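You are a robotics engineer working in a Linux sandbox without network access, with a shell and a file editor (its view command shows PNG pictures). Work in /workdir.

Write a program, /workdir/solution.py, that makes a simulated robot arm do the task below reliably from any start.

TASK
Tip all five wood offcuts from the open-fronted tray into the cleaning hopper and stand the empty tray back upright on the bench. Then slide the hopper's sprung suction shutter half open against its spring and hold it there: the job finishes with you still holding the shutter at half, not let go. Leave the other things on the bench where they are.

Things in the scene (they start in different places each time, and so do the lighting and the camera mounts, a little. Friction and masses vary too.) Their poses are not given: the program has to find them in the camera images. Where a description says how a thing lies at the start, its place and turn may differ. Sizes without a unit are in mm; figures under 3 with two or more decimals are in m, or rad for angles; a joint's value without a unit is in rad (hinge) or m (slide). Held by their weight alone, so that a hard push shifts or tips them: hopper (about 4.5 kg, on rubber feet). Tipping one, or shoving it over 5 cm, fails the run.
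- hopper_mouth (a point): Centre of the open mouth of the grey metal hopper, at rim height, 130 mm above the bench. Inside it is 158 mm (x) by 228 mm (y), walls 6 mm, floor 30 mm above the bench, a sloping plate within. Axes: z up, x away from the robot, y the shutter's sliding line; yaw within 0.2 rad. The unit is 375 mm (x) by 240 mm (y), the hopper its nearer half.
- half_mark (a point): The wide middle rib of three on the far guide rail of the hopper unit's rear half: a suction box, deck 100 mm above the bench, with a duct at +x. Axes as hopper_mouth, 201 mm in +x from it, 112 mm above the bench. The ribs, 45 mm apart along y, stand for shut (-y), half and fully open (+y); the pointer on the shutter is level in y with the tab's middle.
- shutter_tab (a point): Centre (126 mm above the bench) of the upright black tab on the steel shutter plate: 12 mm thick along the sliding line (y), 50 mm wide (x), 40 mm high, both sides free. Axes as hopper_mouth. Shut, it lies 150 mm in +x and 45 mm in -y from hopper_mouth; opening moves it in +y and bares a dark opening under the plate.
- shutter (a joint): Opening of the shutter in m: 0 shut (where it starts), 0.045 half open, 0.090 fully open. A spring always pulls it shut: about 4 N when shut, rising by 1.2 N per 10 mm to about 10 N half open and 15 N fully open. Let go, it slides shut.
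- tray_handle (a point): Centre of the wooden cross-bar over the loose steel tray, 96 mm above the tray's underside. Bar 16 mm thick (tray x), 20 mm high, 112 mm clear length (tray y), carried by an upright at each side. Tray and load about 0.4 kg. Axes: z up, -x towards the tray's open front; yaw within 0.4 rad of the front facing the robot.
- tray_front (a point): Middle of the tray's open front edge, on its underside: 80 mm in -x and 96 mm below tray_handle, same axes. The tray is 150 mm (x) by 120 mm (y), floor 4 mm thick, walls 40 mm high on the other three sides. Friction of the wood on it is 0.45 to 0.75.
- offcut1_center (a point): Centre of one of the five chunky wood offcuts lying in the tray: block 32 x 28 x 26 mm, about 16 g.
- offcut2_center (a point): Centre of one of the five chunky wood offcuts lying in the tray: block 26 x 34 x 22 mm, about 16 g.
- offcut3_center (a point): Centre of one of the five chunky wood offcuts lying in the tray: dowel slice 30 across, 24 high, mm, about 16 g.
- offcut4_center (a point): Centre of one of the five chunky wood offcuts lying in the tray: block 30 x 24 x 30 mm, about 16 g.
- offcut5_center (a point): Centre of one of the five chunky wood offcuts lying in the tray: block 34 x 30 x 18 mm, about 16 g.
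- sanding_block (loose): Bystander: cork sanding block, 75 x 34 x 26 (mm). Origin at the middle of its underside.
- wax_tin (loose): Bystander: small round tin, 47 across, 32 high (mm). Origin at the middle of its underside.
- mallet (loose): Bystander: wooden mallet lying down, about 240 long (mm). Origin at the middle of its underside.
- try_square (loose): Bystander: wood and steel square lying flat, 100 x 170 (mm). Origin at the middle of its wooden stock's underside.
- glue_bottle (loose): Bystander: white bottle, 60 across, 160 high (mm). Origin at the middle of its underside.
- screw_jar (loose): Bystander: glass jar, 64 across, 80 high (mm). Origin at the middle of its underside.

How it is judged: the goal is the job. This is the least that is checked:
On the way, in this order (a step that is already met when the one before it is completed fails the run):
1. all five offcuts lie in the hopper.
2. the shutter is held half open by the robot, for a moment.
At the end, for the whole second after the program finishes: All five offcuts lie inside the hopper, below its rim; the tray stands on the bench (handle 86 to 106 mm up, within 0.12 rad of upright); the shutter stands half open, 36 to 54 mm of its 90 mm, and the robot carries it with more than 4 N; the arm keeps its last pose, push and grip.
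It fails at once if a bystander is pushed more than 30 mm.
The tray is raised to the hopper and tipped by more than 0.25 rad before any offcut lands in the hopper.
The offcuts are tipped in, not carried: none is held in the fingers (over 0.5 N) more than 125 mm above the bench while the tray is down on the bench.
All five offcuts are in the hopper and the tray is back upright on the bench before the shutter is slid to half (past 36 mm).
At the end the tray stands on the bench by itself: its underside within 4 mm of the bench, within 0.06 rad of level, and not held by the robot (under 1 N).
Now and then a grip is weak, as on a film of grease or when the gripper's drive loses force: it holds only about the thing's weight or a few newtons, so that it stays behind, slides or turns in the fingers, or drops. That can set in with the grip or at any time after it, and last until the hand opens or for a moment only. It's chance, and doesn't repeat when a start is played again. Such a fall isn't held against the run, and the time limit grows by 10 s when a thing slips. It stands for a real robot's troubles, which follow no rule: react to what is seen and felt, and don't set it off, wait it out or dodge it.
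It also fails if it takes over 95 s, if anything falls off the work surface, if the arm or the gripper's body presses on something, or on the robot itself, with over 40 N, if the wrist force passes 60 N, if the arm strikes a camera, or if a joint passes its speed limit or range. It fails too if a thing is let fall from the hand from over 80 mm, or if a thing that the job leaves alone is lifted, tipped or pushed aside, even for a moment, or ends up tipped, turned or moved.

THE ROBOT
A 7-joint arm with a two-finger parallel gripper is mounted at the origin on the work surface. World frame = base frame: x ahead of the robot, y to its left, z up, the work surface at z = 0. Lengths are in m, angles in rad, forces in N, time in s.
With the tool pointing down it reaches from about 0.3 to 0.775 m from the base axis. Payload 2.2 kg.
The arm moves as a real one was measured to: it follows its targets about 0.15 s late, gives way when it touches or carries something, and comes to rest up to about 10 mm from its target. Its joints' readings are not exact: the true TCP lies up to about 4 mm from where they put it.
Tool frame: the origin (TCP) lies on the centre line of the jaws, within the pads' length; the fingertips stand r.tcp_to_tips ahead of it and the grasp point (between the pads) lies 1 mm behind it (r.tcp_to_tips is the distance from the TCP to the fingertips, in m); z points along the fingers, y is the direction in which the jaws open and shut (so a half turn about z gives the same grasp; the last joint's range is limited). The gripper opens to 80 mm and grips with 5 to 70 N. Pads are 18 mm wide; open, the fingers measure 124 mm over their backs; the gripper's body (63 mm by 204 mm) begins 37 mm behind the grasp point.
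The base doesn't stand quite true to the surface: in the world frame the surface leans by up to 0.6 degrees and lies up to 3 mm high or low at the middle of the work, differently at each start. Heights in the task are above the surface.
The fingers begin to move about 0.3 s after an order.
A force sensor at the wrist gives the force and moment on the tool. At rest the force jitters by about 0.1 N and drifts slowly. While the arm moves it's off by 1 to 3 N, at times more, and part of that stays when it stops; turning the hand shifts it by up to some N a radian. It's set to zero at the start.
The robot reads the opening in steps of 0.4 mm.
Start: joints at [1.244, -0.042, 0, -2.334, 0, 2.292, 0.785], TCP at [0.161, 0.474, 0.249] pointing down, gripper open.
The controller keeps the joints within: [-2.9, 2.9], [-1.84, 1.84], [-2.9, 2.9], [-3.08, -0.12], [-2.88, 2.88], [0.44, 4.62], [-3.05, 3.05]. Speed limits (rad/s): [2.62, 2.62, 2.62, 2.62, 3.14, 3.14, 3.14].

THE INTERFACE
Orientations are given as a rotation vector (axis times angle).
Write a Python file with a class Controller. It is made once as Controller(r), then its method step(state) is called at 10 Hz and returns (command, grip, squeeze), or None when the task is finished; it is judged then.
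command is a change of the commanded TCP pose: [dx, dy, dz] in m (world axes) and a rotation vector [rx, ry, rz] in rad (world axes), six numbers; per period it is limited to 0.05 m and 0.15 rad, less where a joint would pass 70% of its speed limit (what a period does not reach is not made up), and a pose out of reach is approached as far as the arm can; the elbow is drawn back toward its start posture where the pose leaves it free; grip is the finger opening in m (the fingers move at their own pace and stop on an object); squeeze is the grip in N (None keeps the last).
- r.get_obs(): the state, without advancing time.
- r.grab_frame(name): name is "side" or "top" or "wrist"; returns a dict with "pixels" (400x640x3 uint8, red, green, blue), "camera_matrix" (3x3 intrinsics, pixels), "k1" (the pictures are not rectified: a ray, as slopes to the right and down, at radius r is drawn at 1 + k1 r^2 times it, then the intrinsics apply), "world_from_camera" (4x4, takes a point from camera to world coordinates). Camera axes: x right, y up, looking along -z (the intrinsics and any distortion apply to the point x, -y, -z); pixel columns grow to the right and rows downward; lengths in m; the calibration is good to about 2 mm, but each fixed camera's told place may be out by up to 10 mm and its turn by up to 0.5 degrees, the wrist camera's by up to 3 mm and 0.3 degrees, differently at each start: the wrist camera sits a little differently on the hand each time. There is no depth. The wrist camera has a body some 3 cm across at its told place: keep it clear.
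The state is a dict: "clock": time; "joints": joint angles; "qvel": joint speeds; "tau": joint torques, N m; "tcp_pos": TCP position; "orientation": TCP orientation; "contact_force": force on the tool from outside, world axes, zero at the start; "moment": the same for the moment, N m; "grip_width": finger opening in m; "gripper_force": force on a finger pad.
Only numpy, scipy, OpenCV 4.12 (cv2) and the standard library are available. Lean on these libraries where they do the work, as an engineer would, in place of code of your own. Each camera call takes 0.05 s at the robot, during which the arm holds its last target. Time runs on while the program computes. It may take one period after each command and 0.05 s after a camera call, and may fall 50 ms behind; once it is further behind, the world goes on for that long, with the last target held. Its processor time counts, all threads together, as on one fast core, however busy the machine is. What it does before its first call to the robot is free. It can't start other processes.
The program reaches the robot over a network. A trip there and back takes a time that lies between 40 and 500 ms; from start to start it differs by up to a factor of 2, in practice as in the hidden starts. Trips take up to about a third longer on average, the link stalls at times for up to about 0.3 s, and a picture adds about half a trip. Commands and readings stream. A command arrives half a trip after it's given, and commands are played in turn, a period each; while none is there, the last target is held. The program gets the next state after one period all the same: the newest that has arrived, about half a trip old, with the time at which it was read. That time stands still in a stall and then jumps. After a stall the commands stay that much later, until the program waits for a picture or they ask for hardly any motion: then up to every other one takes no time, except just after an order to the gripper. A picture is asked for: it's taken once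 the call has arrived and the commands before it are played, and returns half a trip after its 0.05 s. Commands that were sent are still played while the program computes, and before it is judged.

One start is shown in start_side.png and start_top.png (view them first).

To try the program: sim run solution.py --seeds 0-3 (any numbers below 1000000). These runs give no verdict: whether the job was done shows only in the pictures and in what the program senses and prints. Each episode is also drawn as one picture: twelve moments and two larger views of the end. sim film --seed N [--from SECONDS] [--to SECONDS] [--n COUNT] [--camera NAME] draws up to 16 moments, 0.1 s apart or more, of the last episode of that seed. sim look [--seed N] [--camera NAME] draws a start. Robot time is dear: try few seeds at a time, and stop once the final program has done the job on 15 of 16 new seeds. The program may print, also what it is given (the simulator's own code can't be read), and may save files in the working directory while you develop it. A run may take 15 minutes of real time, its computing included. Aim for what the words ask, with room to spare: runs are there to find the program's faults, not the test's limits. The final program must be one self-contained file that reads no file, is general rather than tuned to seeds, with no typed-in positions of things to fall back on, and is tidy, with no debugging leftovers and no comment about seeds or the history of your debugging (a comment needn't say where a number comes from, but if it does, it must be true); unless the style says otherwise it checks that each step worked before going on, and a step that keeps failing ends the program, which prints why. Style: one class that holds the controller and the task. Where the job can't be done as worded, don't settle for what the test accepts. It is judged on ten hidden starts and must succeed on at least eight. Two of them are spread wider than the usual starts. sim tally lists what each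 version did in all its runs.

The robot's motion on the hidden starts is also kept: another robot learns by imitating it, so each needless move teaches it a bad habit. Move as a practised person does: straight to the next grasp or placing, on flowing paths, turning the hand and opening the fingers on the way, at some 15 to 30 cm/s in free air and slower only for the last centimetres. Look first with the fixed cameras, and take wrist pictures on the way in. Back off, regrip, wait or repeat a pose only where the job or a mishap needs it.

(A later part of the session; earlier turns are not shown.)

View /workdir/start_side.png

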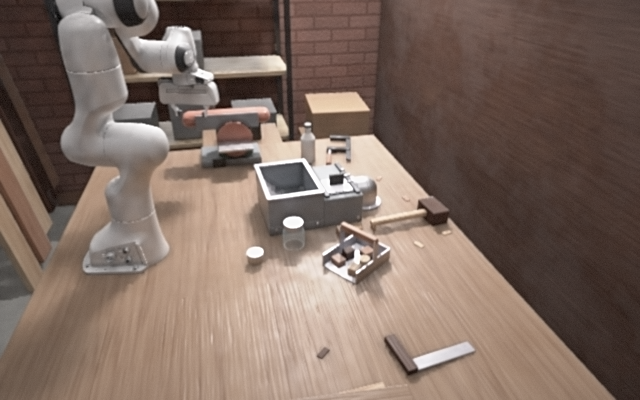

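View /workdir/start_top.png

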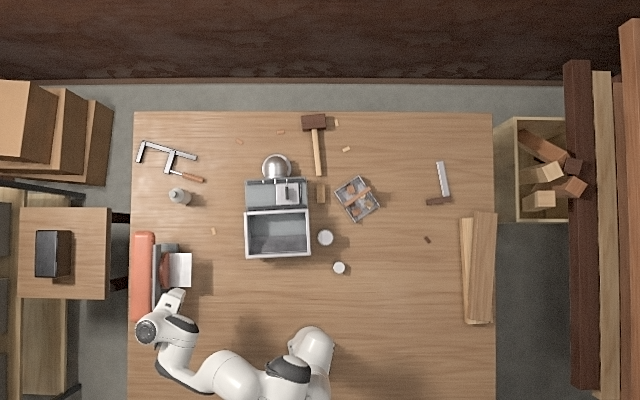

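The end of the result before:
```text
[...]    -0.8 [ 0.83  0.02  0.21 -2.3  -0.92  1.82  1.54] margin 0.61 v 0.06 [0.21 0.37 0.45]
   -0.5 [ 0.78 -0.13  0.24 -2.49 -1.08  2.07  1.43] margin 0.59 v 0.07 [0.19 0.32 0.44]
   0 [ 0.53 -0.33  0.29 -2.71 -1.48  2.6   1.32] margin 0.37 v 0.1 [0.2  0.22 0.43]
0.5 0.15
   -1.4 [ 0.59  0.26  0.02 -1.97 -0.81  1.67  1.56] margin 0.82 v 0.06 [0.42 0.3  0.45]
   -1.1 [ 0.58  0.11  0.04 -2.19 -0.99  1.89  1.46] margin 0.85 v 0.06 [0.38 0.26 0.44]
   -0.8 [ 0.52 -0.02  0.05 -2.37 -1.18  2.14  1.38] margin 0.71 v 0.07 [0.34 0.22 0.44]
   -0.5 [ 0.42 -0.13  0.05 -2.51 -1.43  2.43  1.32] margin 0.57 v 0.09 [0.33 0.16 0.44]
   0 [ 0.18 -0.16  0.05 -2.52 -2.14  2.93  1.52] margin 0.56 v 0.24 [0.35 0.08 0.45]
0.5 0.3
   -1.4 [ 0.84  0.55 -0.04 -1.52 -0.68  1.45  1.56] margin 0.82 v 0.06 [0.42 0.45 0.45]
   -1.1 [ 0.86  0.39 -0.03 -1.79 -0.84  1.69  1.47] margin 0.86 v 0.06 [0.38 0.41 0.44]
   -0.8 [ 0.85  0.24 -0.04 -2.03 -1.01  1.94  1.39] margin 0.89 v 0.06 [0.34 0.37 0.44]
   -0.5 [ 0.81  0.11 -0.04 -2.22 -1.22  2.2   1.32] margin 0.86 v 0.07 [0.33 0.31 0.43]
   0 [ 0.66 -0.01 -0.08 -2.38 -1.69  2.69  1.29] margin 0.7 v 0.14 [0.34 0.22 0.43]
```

```bash
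cd /workdir; cat > solution.py <<'E'
"""Tip the offcuts into the hopper, stand the tray back, hold the shutter half open."""
from collections import deque

import cv2
import numpy as np
from scipy.interpolate import BSpline
from scipy.ndimage import maximum_filter1d
from scipy.optimize import least_squares
from scipy.spatial.transform import Rotation as Rot

cv2.setNumThreads(1)


class Controller:
    """A pose is [x, y, z, yaw, tilt, roll]; positive tilt lowers the -x side.

    The hand at zero angles points down with its jaws along x, as it holds an upright tray.
    """

    PERIOD = 0.1
    HAND = Rot.from_matrix([[0, 1, 0], [1, 0, 0], [0, 0, -1]])

    # Shapes as boxes in mm: x from, x to, y from, y to, z from, z to, look.
    WOOD, DARK, GREY, BRIGHT = range(4)
    TRAY = np.array([
        [-80, 70, -60, 60, 0, 4, GREY], [66, 70, -60, 60, 0, 40, GREY],
        [-80, 70, -60, -56, 0, 40, GREY], [-80, 70, 56, 60, 0, 40, GREY],
        [-9, 9, -60, -57, 40, 104, GREY], [-9, 9, 57, 60, 40, 104, GREY],
        [-8, 8, -58, 58, 86, 106, WOOD]])
    HOPPER = np.array([
        [-85, 85, -120, 120, 5, 30, GREY], [85, 215, -120, 120, 5, 100, GREY],
        [-85, -79, -120, 120, 5, 127, GREY], [79, 85, -120, 120, 5, 127, GREY],
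        [-85, 85, -120, -114, 5, 127, GREY], [-85, 85, 114, 120, 5, 127, GREY],
        [-91, -79, -126, 126, 127, 130, BRIGHT], [79, 91, -126, 126, 127, 130, BRIGHT],
        [-91, 91, -126, -114, 127, 130, BRIGHT], [-91, 91, 114, 126, 127, 130, BRIGHT],
        [94, 108, -118, 118, 100, 110, DARK], [193, 207, -118, 118, 100, 110, DARK],
        [190, 212, -3.5, 3.5, 110, 113, BRIGHT],
        [194, 208, -47, -43, 110, 112, BRIGHT], [194, 208, 43, 47, 110, 112, BRIGHT]])
    SHUTTER = np.array([
        [108, 193, -90, 0, 101, 106, GREY], [125, 175, -51, -39, 106, 146, DARK]])

    HANDLE = np.array([0, 0, 0.096])
    LIP = np.array([-0.080, 0, 0])
    TAB = np.array([0.150, -0.045, 0.126])
    BAR_THICKNESS, TAB_THICKNESS = 0.016, 0.012
    RIM_HEIGHT, HALF_OPEN = 0.130, 0.045

    # The part of the bench searched from above: x from, x to, y from, y to, and the cell size.
    AREA, CELL = (0.2, 0.92, -0.56, 0.56), 0.004

    def __init__(self, r):
        self.r = r
        self.state = None
        self.task = self.run()

    def step(self, state):
        self.state = state
        try:
            return next(self.task, None)
        except RuntimeError as reason:
            print("Stopped:", reason)
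            return None

    # ---------------------------------------------------------------- geometry

    @staticmethod
    def rotation(pose):
        return Rot.from_euler("ZYX", np.asarray(pose)[..., 3:] * [1, -1, 1])

    def place(self, pose, points):
        return self.rotation(pose).apply(points) + pose[:3]

    def hand_pose(self):
        angles = (Rot.from_rotvec(self.state["orientation"]) * self.HAND.inv()).as_euler("ZYX")
        return np.r_[self.state["tcp_pos"], angles * [1, -1, 1]]

    @staticmethod
    def raised(pose, height):
        return pose + [0, 0, height, 0, 0, 0]

    @staticmethod
    def at_height(pose, height):
        return np.r_[pose[:2], height, pose[3:]]

    # ------------------------------------------------------------------ vision

    def picture(self, camera):
        """A frame with two feature images: how unlike wood each pixel is, and its brightness."""
        frame = self.r.grab_frame(camera)
        self.add_features(frame)
        return frame

    @staticmethod
    def add_features(frame):
        red, green, blue = cv2.split(cv2.GaussianBlur(frame["pixels"].astype(np.float32), (0, 0), 0.7))
        total = red + green + blue + 30
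        frame["warmth"] = (red - blue) / total
        frame["light"] = np.log(total)

    @staticmethod
    def project(frame, points):
        eye, matrix = frame["world_from_camera"], frame["camera_matrix"]
        local = (points - eye[:3, 3]) @ eye[:3, :3]
        slopes = local[..., :2] * [1, -1] / np.maximum(-local[..., 2:], 1e-3)
        slopes *= 1 + frame["k1"] * np.minimum((slopes ** 2).sum(-1, keepdims=True), 3)
        return slopes * np.diag(matrix)[:2] + matrix[:2, 2]

    @staticmethod
    def rays(frame, pixels):
        slopes = cv2.undistortPoints(np.float64(pixels).reshape(-1, 1, 2), frame["camera_matrix"],
                                     np.array([frame["k1"], 0, 0, 0]))[:, 0]
        local = np.c_[slopes[:, 0], -slopes[:, 1], -np.ones(len(slopes))]
        return local @ frame["world_from_camera"][:3, :3].T / np.linalg.norm(local, axis=1)[:, None]

    @staticmethod
    def sample(image, pixels):
        pixels = pixels.astype(np.float32)
        return cv2.remap(image, pixels[..., 0], pixels[..., 1], cv2.INTER_LINEAR,
                         borderMode=cv2.BORDER_REPLICATE)

    def cast(self, frame, shape, pose, pixels):
        """Distance and look of what the pixels show, were the shape alone on the bench."""
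        back = self.rotation(pose).inv()
        origin = back.apply(frame["world_from_camera"][:3, 3] - pose[:3])
        inverse = 1 / (back.apply(self.rays(frame, pixels))[:, None] + 1e-12)
        low = (shape[:, 0:6:2] / 1000 - origin) * inverse
        high = (shape[:, 1:6:2] / 1000 - origin) * inverse
        enter, leave = np.minimum(low, high).max(2), np.maximum(low, high).min(2)
        enter[(enter > leave) | (enter < 0)] = np.inf
        distance = enter.min(1)
        return distance, np.where(np.isfinite(distance), shape[enter.argmin(1), 6], self.WOOD)

    def outline(self, frame, shape, pose, boxes=slice(None)):
        """Points on the shape's visible edges, their image normals and the looks on both sides."""
        points, tangents = [], []
        for box in shape[boxes, :6].reshape(-1, 3, 2) / 1000:
            for axis in range(3):
                count = int(round(np.ptp(box[axis]) / 0.007))
                spans = list(box)
                spans[axis] = np.linspace(*box[axis], 2 * count + 1)[1::2]
                points.append(np.stack(np.meshgrid(*spans), -1).reshape(-1, 3))
                tangents.append(np.tile(np.eye(3)[axis], (4 * count, 1)))
        points, tangents = np.vstack(points), np.vstack(tangents)
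        world = self.place(pose, points)
        pixels = self.project(frame, world)
        along = self.project(frame, self.place(pose, points + 1e-3 * tangents)) - pixels
        normals = along[:, ::-1] * [1, -1] / (np.linalg.norm(along, axis=1)[:, None] + 1e-9)
        keep = np.all((pixels > 4) & (pixels < np.array(frame["light"].shape[::-1]) - 8), axis=1)
        if not keep.any():
            return points[keep], normals[keep], np.zeros(0), np.zeros(0)
        points, world, pixels, normals = points[keep], world[keep], pixels[keep], normals[keep]
        near_a, look_a = self.cast(frame, shape, pose, pixels - 0.2 * normals)
        near_b, look_b = self.cast(frame, shape, pose, pixels + 0.2 * normals)
        distance = np.linalg.norm(world - frame["world_from_camera"][:3, 3], axis=1)
        keep = (look_a != look_b) & (np.abs(np.minimum(near_a, near_b) - distance) < 0.004)
        return points[keep], normals[keep], look_a[keep], look_b[keep]

    def contrasts(self, frame, pixels, normals, look_a, look_b, reach):
        """How much each step along each normal resembles the edge expected there, from -1 to 1."""
        lines = pixels[:, None] + np.arange(-reach - 1, reach + 2)[:, None] * normals[:, None]
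        warmth, light = self.sample(frame["warmth"], lines), self.sample(frame["light"], lines)
        wooden = (np.minimum(look_a, look_b) == self.WOOD)[:, None]
        rise = np.where(wooden, -warmth / 0.06, light / 0.4) * np.sign(look_b - look_a)[:, None]
        rise = rise[:, 2:] - rise[:, :-2]
        return rise / np.sqrt(1 + rise ** 2)

    def fit(self, frame, shape, guess, search, freedom, boxes=slice(None)):
        """Match the shape's edges to a frame; returns its pose and the share of edges found.

        search: how far off the guess may be in position and in yaw, for a first grid search.
        freedom: how far each pose coordinate is expected to stray from the result of that search.
        """
        pose, freedom = np.array(guess, float), np.array(freedom)

        def linearised():
            points, normals, look_a, look_b = self.outline(frame, shape, pose, boxes)
            pixels = self.project(frame, self.place(pose, points))
            slopes = [((self.project(frame, self.place(pose + nudge, points)) - pixels) * normals).sum(1)
                      for nudge in 1e-4 * np.eye(6)]
            return (pixels, normals, look_a, look_b), 1e4 * np.array(slopes).T

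        edges, slopes = linearised()
        if len(slopes) < 12:
            return pose, 0.0
        shifts = np.linspace(-search[0], search[0], 2 * int(search[0] / 0.003) + 1)
        turns = np.linspace(-search[1], search[1], 2 * int(search[1] / 0.025) + 1)
        grid = np.stack(np.meshgrid(shifts, shifts, 0, turns, 0, 0), -1).reshape(-1, 6)
        offsets = np.rint(np.float32(grid) @ np.float32(slopes.T)).astype(np.int32)
        reach = int(np.abs(offsets).max()) + 1
        blur = max(1, int(0.003 * np.median(np.linalg.norm(slopes[:, :2], axis=1))))
        response = maximum_filter1d(self.contrasts(frame, *edges, reach), 2 * blur + 1, axis=1)
        pose += grid[response[np.arange(len(slopes)), offsets + reach].sum(1).argmax()]
        centre = pose.copy()
        for reach in (2 * blur + 2, blur + 2, 3):
            edges, slopes = linearised()
            if len(slopes) < 12:
                return pose, 0.0
            response = self.contrasts(frame, *edges, reach)
            peak = response[:, 1:-1].argmax(1) + 1
            before, best, after = (response[np.arange(len(peak)), peak + k] for k in (-1, 0, 1))
            seen = (best > 0.2) & (best >= before) & (best >= after)
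            offset = peak - reach + 0.5 * (after - before) / np.maximum(2 * best - before - after, 1e-6)
            system = np.vstack([slopes[seen] * freedom, 2 * np.eye(6)])
            wanted = np.r_[offset[seen], 2 * (centre - pose) / freedom]
            change = least_squares(lambda x: system @ x - wanted, np.zeros(6), lambda x: system.copy(),
                                   loss="soft_l1", f_scale=0.7, max_nfev=12).x * freedom
            pose += change
        return pose, float(np.mean(seen & (np.abs(offset - slopes @ change) < 1.5)))

    def bench_grid(self, height):
        x, y = np.meshgrid(np.arange(*self.AREA[:2], self.CELL), np.arange(*self.AREA[2:], self.CELL),
                           indexing="ij")
        return np.stack([x, y, np.full_like(x, height)], -1)

    def metal_map(self, frame, height):
        """A plan of the bench at a height: 1 where it is grey, 0 where it is wood."""
        warmth = self.sample(frame["warmth"], self.project(frame, self.bench_grid(height)))
        bench = np.median(warmth)
        return np.clip((0.8 * bench - warmth) / (0.45 * bench), 0, 1)

    def match_plan(self, plan, pattern, radius, yaws):
        """The pose on the bench at which a pattern of metal (+) and wood (-) best matches a plan."""
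        n = int(radius / self.CELL)
        x, y = np.mgrid[-n:n + 1, -n:n + 1] * self.CELL
        padded = cv2.copyMakeBorder(plan, n, n, n, n, cv2.BORDER_CONSTANT, value=0)
        matches = []
        for yaw in yaws:
            kernel = pattern(np.cos(yaw) * x + np.sin(yaw) * y, np.cos(yaw) * y - np.sin(yaw) * x)
            kernel /= np.where(kernel > 0, kernel[kernel > 0].sum(), -kernel[kernel < 0].sum())
            _, score, _, (j, i) = cv2.minMaxLoc(cv2.matchTemplate(padded, np.float32(kernel), cv2.TM_CCORR))
            matches.append((score, self.AREA[0] + i * self.CELL, self.AREA[2] + j * self.CELL, 0, yaw, 0, 0))
        return np.array(max(matches)[1:])

    @staticmethod
    def hopper_pattern(x, y):
        body = np.maximum(np.abs(x - 0.062) - 0.150, np.abs(y) - 0.120)
        outside = np.minimum(body, np.hypot(x - 0.245, y) - 0.05)
        return np.select([outside < -0.03, outside < 0, outside < 0.03], [0.2, 1.0, -1.0])

    @staticmethod
    def tray_pattern(x, y):
        outside = np.maximum(np.abs(x + 0.005) - 0.075, np.abs(y) - 0.060)
        return np.select([(outside < 0) & (np.abs(x) < 0.012), outside < -0.016, outside < 0, outside < 0.02],
                         [0.0, 0.4, 1.0, -1.0])

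    ON_BENCH = (0.01, 0.01, 1e-5, 0.05, 1e-5, 1e-5)
    NEAR_BENCH = (0.01, 0.01, 0.004, 0.05, 0.003, 0.003)

    def find_hopper(self, top):
        guess = self.match_plan(self.metal_map(top, 0.11), self.hopper_pattern, 0.33, np.arange(-0.4, 0.41, 0.1))
        return self.fit(top, self.hopper_shape(0), guess, (0.013, 0.08), self.ON_BENCH)

    def find_tray(self, top, hopper):
        plan = self.metal_map(top, 0.025)
        cells = self.bench_grid(0)
        local = self.rotation(hopper).inv().apply(cells.reshape(-1, 3) - hopper[:3]).reshape(cells.shape)
        plan[(np.abs(local[..., 0] - 0.11) < 0.22) & (np.abs(local[..., 1]) < 0.15)] = 0
        plan[np.hypot(cells[..., 0], cells[..., 1]) < 0.3] = 0
        guess = self.match_plan(plan, self.tray_pattern, 0.13, np.arange(-1.2, 1.21, 0.12))
        return self.fit(top, self.TRAY, guess, (0.013, 0.13), self.ON_BENCH)

    def hopper_shape(self, opening):
        return np.vstack([self.HOPPER, self.SHUTTER + 1000 * opening * np.array([0, 0, 1, 1, 0, 0, 0])])
E
cat > tv.py <<'E'
import pickle,time,cv2,numpy as np
from solution import Controller
np.set_printoptions(precision=4,suppress=True,linewidth=200)
c=Controller(None)
def draw(f,items,k=2):
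    im=cv2.resize(f['pixels'][...,::-1],None,fx=k,fy=k,interpolation=cv2.INTER_CUBIC)
    for sh,p in items:
        P=c.outline(f,sh,p)[0]
        if len(P)==0: continue
        for u in (c.project(f,c.place(p,P))+.5)*k-.5: cv2.circle(im,tuple(np.int32(u*16).tolist()),16,(0,255,0),-1,cv2.LINE_AA,4)
    return im
def grid(ims,n,name='m.png'):
    ims=list(ims)
    while len(ims)%n: ims.append(ims[0]*0)
    cv2.imwrite(name,np.vstack([np.hstack(ims[i:i+n]) for i in range(0,len(ims),n)]))
if __name__=='__main__':
    for s in range(18):
        f=pickle.load(open(f'data/seed{s}.pkl','rb'))['top'];t0=time.time();c.add_features(f)
        h,qh=c.find_hopper(f);t,qt=c.find_tray(f,h);print(s,h[[0,1,3]],round(qh,2),t[[0,1,3]],round(qt,2),round(time.time()-t0,2))
    log,fr,_,_=pickle.load(open('data/ex0.pkl','rb'))
    for f in fr:c.add_features(f)
    h,_=c.find_hopper(fr[0]);t,_=c.find_tray(fr[0],h);ims=[]
    for k,f in enumerate(fr[1:]):
        sh,g=(c.TRAY,t) if k in(1,2) else (c.hopper_shape(0),h);t0=time.time()
        p,q=c.fit(f,sh,g,(.035,.08),c.NEAR_BENCH);print(k,p,q,time.time()-t0);ims.append(draw(f,[(sh,p)],1.4))
    grid(ims,2)
E
OMP_NUM_THREADS=1 python3 tv.py
```

View /workdir/m.png

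```text
Traceback (most recent call last):
  File "/workdir/tv.py", line 4, in <module>
    c=Controller(None)
  File "/workdir/solution.py", line 54, in __init__
    self.task = self.run()
                ^^^^^^^^
AttributeError: 'Controller' object has no attribute 'run'
```

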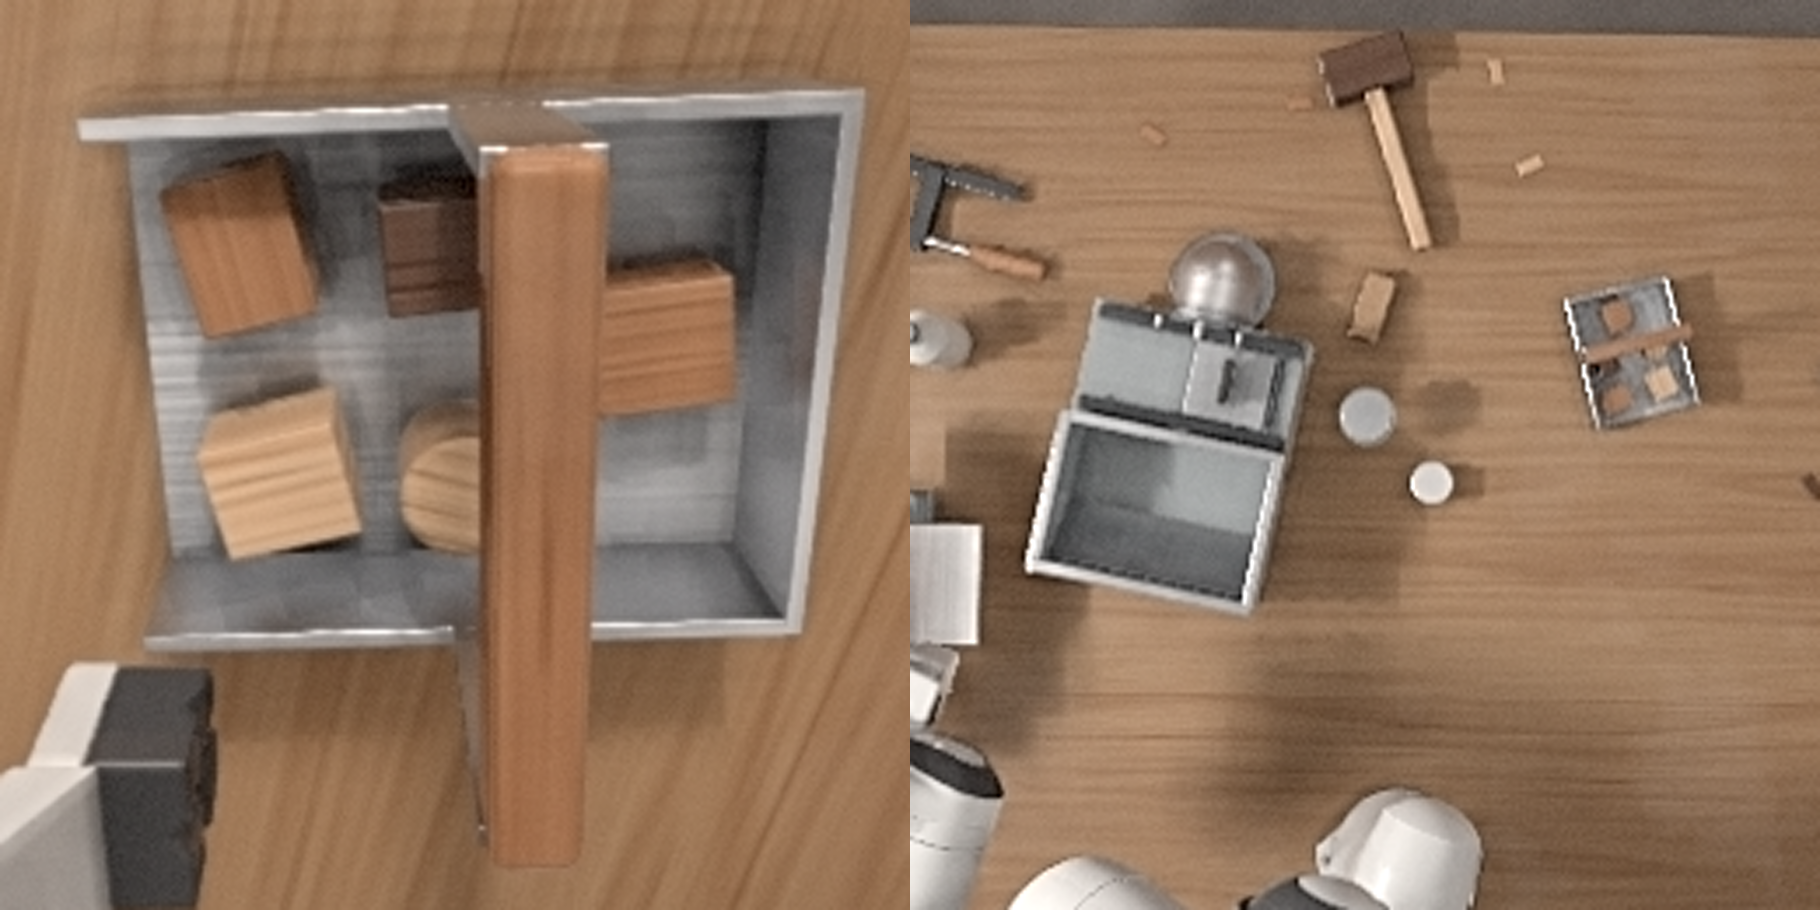

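```bash
cd /workdir; sed -i 's/c=Controller(None)/c=Controller.__new__(Controller)/' tv.py; OMP_NUM_THREADS=1 python3 tv.py
```

View /workdir/m.png

```text
0 [ 0.3856  0.2683 -0.1986] 0.94 [ 0.5751 -0.2566  0.2434] 0.88 0.26
1 [ 0.4883 -0.1693  0.1813] 0.85 [ 0.6159  0.2392 -0.4526] 0.77 0.21
2 [ 0.4632  0.2684 -0.163 ] 0.97 [ 0.5743 -0.3172 -0.8815] 0.91 0.19
3 [ 0.4764 -0.232   0.0311] 0.92 [ 0.602   0.1322 -0.0973] 0.87 0.2
4 [ 0.3946  0.2322 -0.1764] 0.96 [ 0.5137 -0.2929 -0.1096] 0.83 0.23
5 [ 0.3718 -0.2677 -0.0919] 0.86 [ 0.5922  0.17   -0.396 ] 0.75 0.19
6 [ 0.4018  0.2142 -0.0451] 0.96 [ 0.5976 -0.1992  0.007 ] 0.92 0.19
7 [ 0.3782 -0.2792 -0.1067] 0.95 [0.5348 0.209  0.0425] 0.81 0.19
8 [0.4176 0.2138 0.1119] 0.97 [ 0.5545 -0.3631 -0.0782] 0.93 0.18
9 [ 0.4594 -0.3151  0.1081] 0.92 [0.5283 0.2847 0.0343] 0.94 0.2
10 [ 0.4485  0.1804 -0.1445] 0.97 [ 0.5156 -0.1812  0.261 ] 0.84 0.2
11 [ 0.3997  0.2386 -0.1886] 0.96 [ 0.4355 -0.314  -0.4386] 0.91 0.2
12 [ 0.412  -0.1416 -0.1296] 0.92 [ 0.5763  0.3162 -0.3867] 0.78 0.2
13 [ 0.3799 -0.2315 -0.0964] 0.96 [0.4663 0.3877 0.1466] 0.8 0.18
14 [ 0.4063 -0.1658  0.1511] 0.91 [0.6531 0.1539 0.3275] 0.8 0.2
15 [ 0.4079  0.2585 -0.1815] 0.97 [ 0.4707 -0.3271 -0.3602] 0.89 0.2
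16 [ 0.368  -0.3668 -0.0602] 0.85 [0.5343 0.2939 0.7269] 0.75 0.19
17 [ 0.4816  0.1536 -0.1614] 0.96 [ 0.4955 -0.2485  0.0486] 0.85 0.19
0 [ 0.3856  0.2629  0.0045 -0.1879  0.0087  0.0016] 0.7530864197530864 0.321073055267334
1 [ 0.5762 -0.2566  0.0057  0.2658  0.0001 -0.0005] 0.8554913294797688 0.04280972480773926
2 [ 0.5769 -0.2573  0.0051  0.2652 -0.0003  0.    ] 0.7650602409638554 0.04660487174987793
3 [ 0.3797  0.2641  0.0043 -0.1832  0.0136  0.0074] 0.4655581947743468 0.14251041412353516
4 [ 0.3824  0.2617  0.0065 -0.1708 -0.0001  0.0052] 0.39825581395348836 0.08930563926696777
5 [ 0.384   0.265   0.0064 -0.1879  0.0014  0.0053] 0.8379888268156425 0.08738231658935547
```

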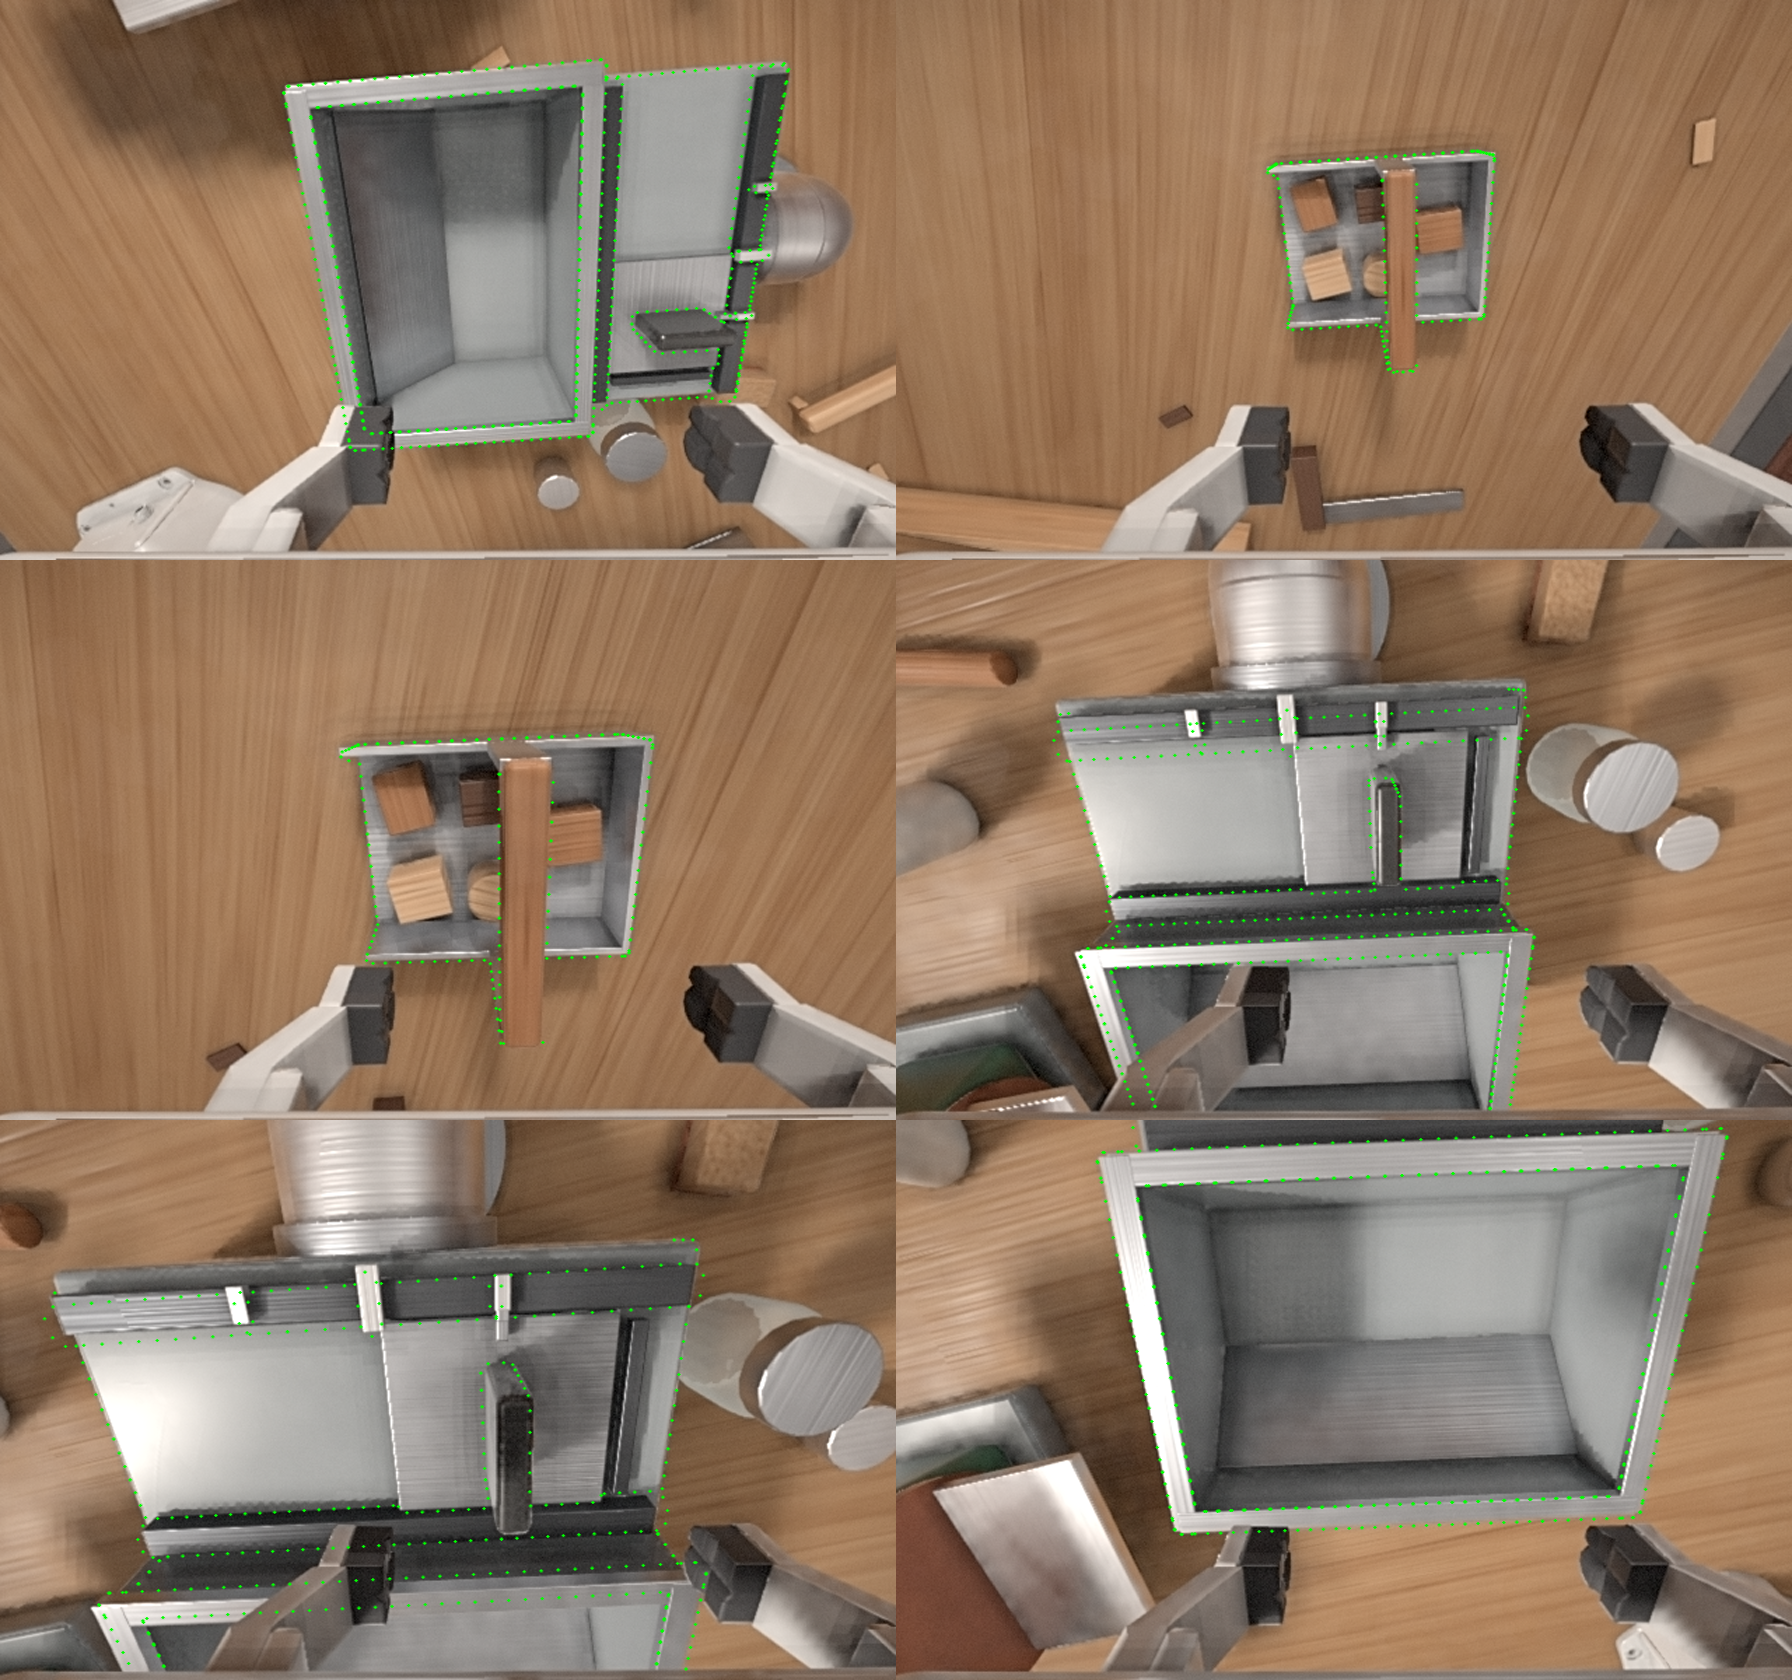

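```bash
cd /workdir; cat > geo2.py <<'E'
from tv import *
log,fr,_,_=pickle.load(open('data/ex0.pkl','rb'))
H=np.array([.3845,.264,.0055,-.188,0,0])
def at(z,k,u,v):
    f=fr[k+1];d=c.rays(f,[((u-896*(k%2)+.5)/1.4-.5,(v-560*(k//2)+.5)/1.4-.5)])[0];o=f['world_from_camera'][:3,3]
    return (c.rotation(H).inv().apply(o+d*(z+H[2]-o[2])/d[2]-H[:3])*1000).round(1)[:2].tolist()
for n,z,k,U in (('rim',.13,5,((1099,1157),(1725,1134),(1640,1513),(1174,1531),(1139,1188),(1684,1165),(1620,1494),(1196,1513))),('rim',.13,3,((1076,952),(1532,933),(1110,967),(1505,954))),('rim',.13,0,((286,86),(603,62),(589,435))),
 ('deck',.1,4,((55,1272),(698,1241))),('deck',.1,3,((1057,703),(1525,680))),('deck',.1,0,((788,62),(742,392))),
 ('rail far',.11,4,((53,1298),(65,1334),(694,1265),(686,1305))),('rail far',.11,3,((1058,716),(1067,743),(1520,696),(1516,724))),('rail far',.11,0,((757,75),(786,74),(713,392),(736,392))),
 ('rail near',.11,4,((143,1535),(655,1520),(143,1550))),('rail near',.11,3,((1112,903),(1500,893),(1114,919))),('rail near',.11,0,((606,87),(622,86),(594,402),(609,401))),('rail near foot',.1,4,((150,1514),)),('rail near foot',.1,3,((1116,892),)),('plate',.106,4,((381,1320),(400,1510),(618,1311),(600,1500))),('stop',.108,4,((628,1320),(648,1320),(628,1493))),('tab',.146,4,((499,1394),(533,1394),(497,1533),(529,1533))),('rib',.113,4,((357,1266),(378,1266),(364,1331),(382,1331),(227,1288),(248,1323),(495,1275),(510,1309),(497,1339),(508,1339)))):
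    print(n,k,[at(z,k,*u) for u in U])
cv2.imwrite('m.png',np.vstack([cv2.resize(fr[5]['pixels'][60:400,20:520,::-1],None,fx=3,fy=3,interpolation=cv2.INTER_CUBIC),cv2.resize(fr[1]['pixels'][170:310,400:566,::-1],(1500,1265),interpolation=cv2.INTER_CUBIC)[:1000]]))
E
python3 geo2.py
```

View /workdir/m.png

```text
rim 5 [[88.8, 125.9], [88.1, -125.2], [-89.5, -126.2], [-90.9, 127.3], [77.0, 112.1], [77.5, -111.2], [-77.1, -113.1], [-79.9, 113.4]]
rim 3 [[82.9, 127.0], [85.1, -125.7], [72.1, 110.5], [72.0, -112.3]]
rim 0 [[-88.1, 124.6], [89.4, 123.4], [88.6, -126.0]]
deck 4 [[215.1, 118.9], [214.9, -119.9]]
deck 3 [[213.8, 118.9], [214.1, -119.9]]
deck 0 [[215.4, 119.5], [220.9, -119.6]]
rail far 4 [[206.6, 113.8], [193.6, 114.5], [207.3, -114.2], [193.6, -113.6]]
rail far 3 [[207.8, 113.4], [194.6, 112.7], [207.0, -114.3], [193.9, -113.7]]
rail far 0 [[190.1, 112.5], [207.7, 111.8], [190.5, -110.5], [208.5, -111.9]]
rail near 4 [[101.7, 114.9], [99.5, -115.0], [93.3, 117.7]]
rail near 3 [[102.2, 112.7], [99.4, -114.0], [91.4, 114.2]]
rail near 0 [[98.7, 112.5], [108.4, 112.3], [98.5, -112.0], [110.2, -112.0]]
rail near foot 4 [[105.7, 117.4]]
rail near foot 3 [[104.2, 115.2]]
plate 4 [[192.5, -2.5], [107.1, -1.8], [191.8, -90.9], [108.4, -91.3]]
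stop 4 [[188.7, -94.1], [188.4, -101.5], [112.9, -102.4]]
tab 4 [[176.1, -42.3], [175.6, -52.4], [125.4, -41.4], [124.9, -52.4]]
rib 4 [[212.4, 2.4], [212.1, -4.7], [190.1, 2.8], [189.8, -3.7], [207.3, 48.6], [194.9, 44.1], [207.3, -44.6], [195.5, -49.8], [184.9, -45.2], [184.8, -49.1]]
```

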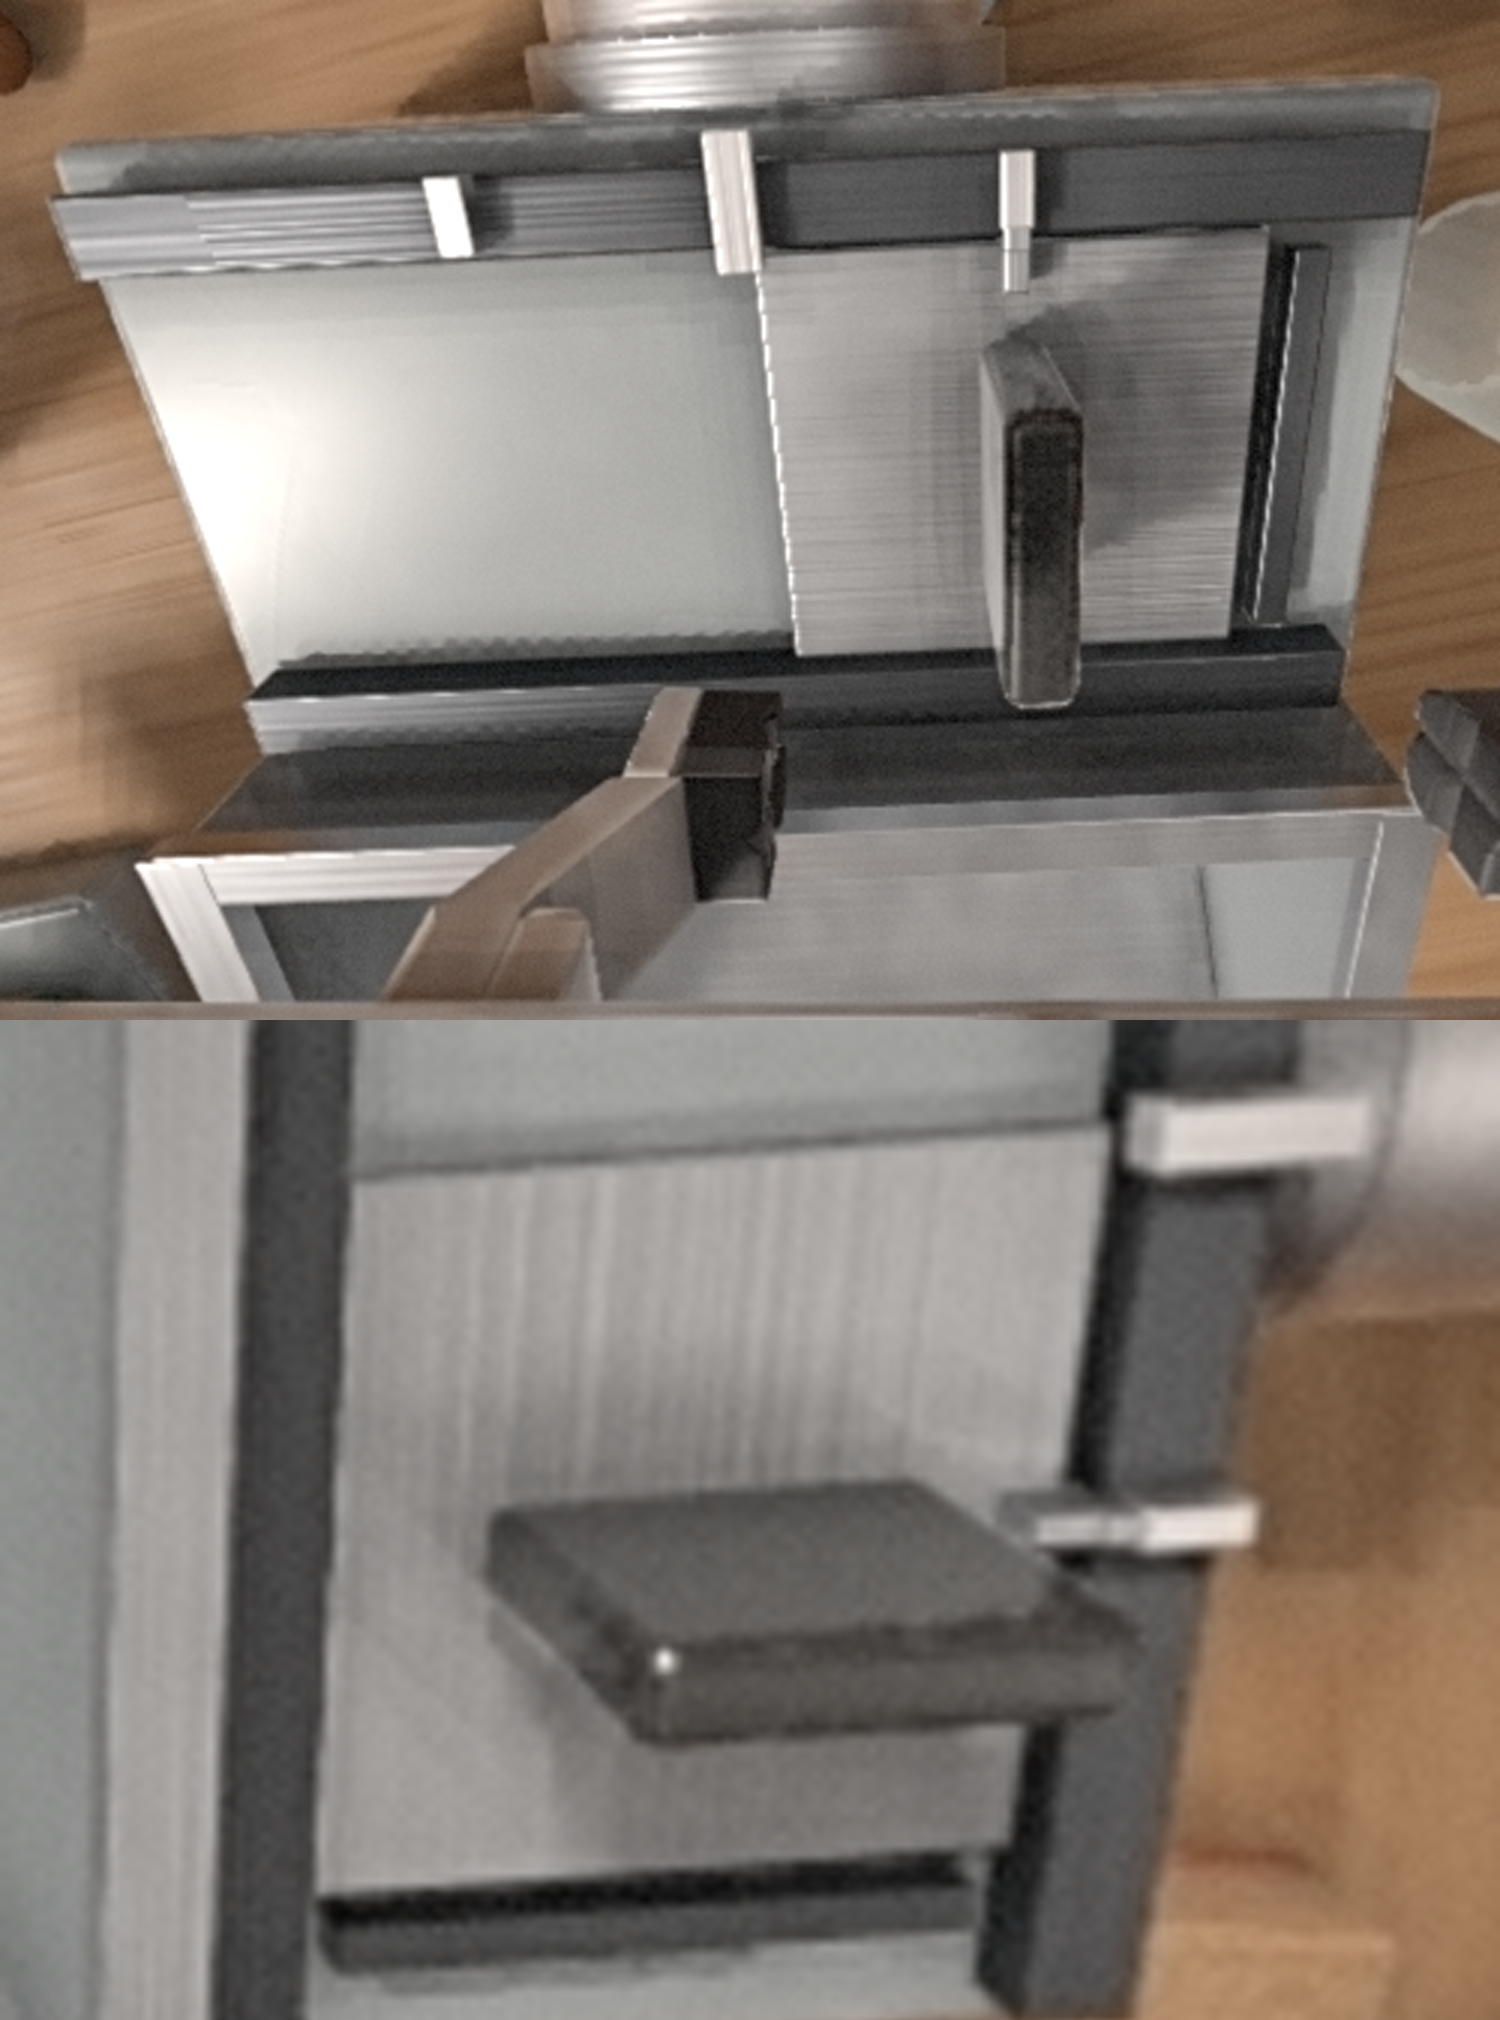

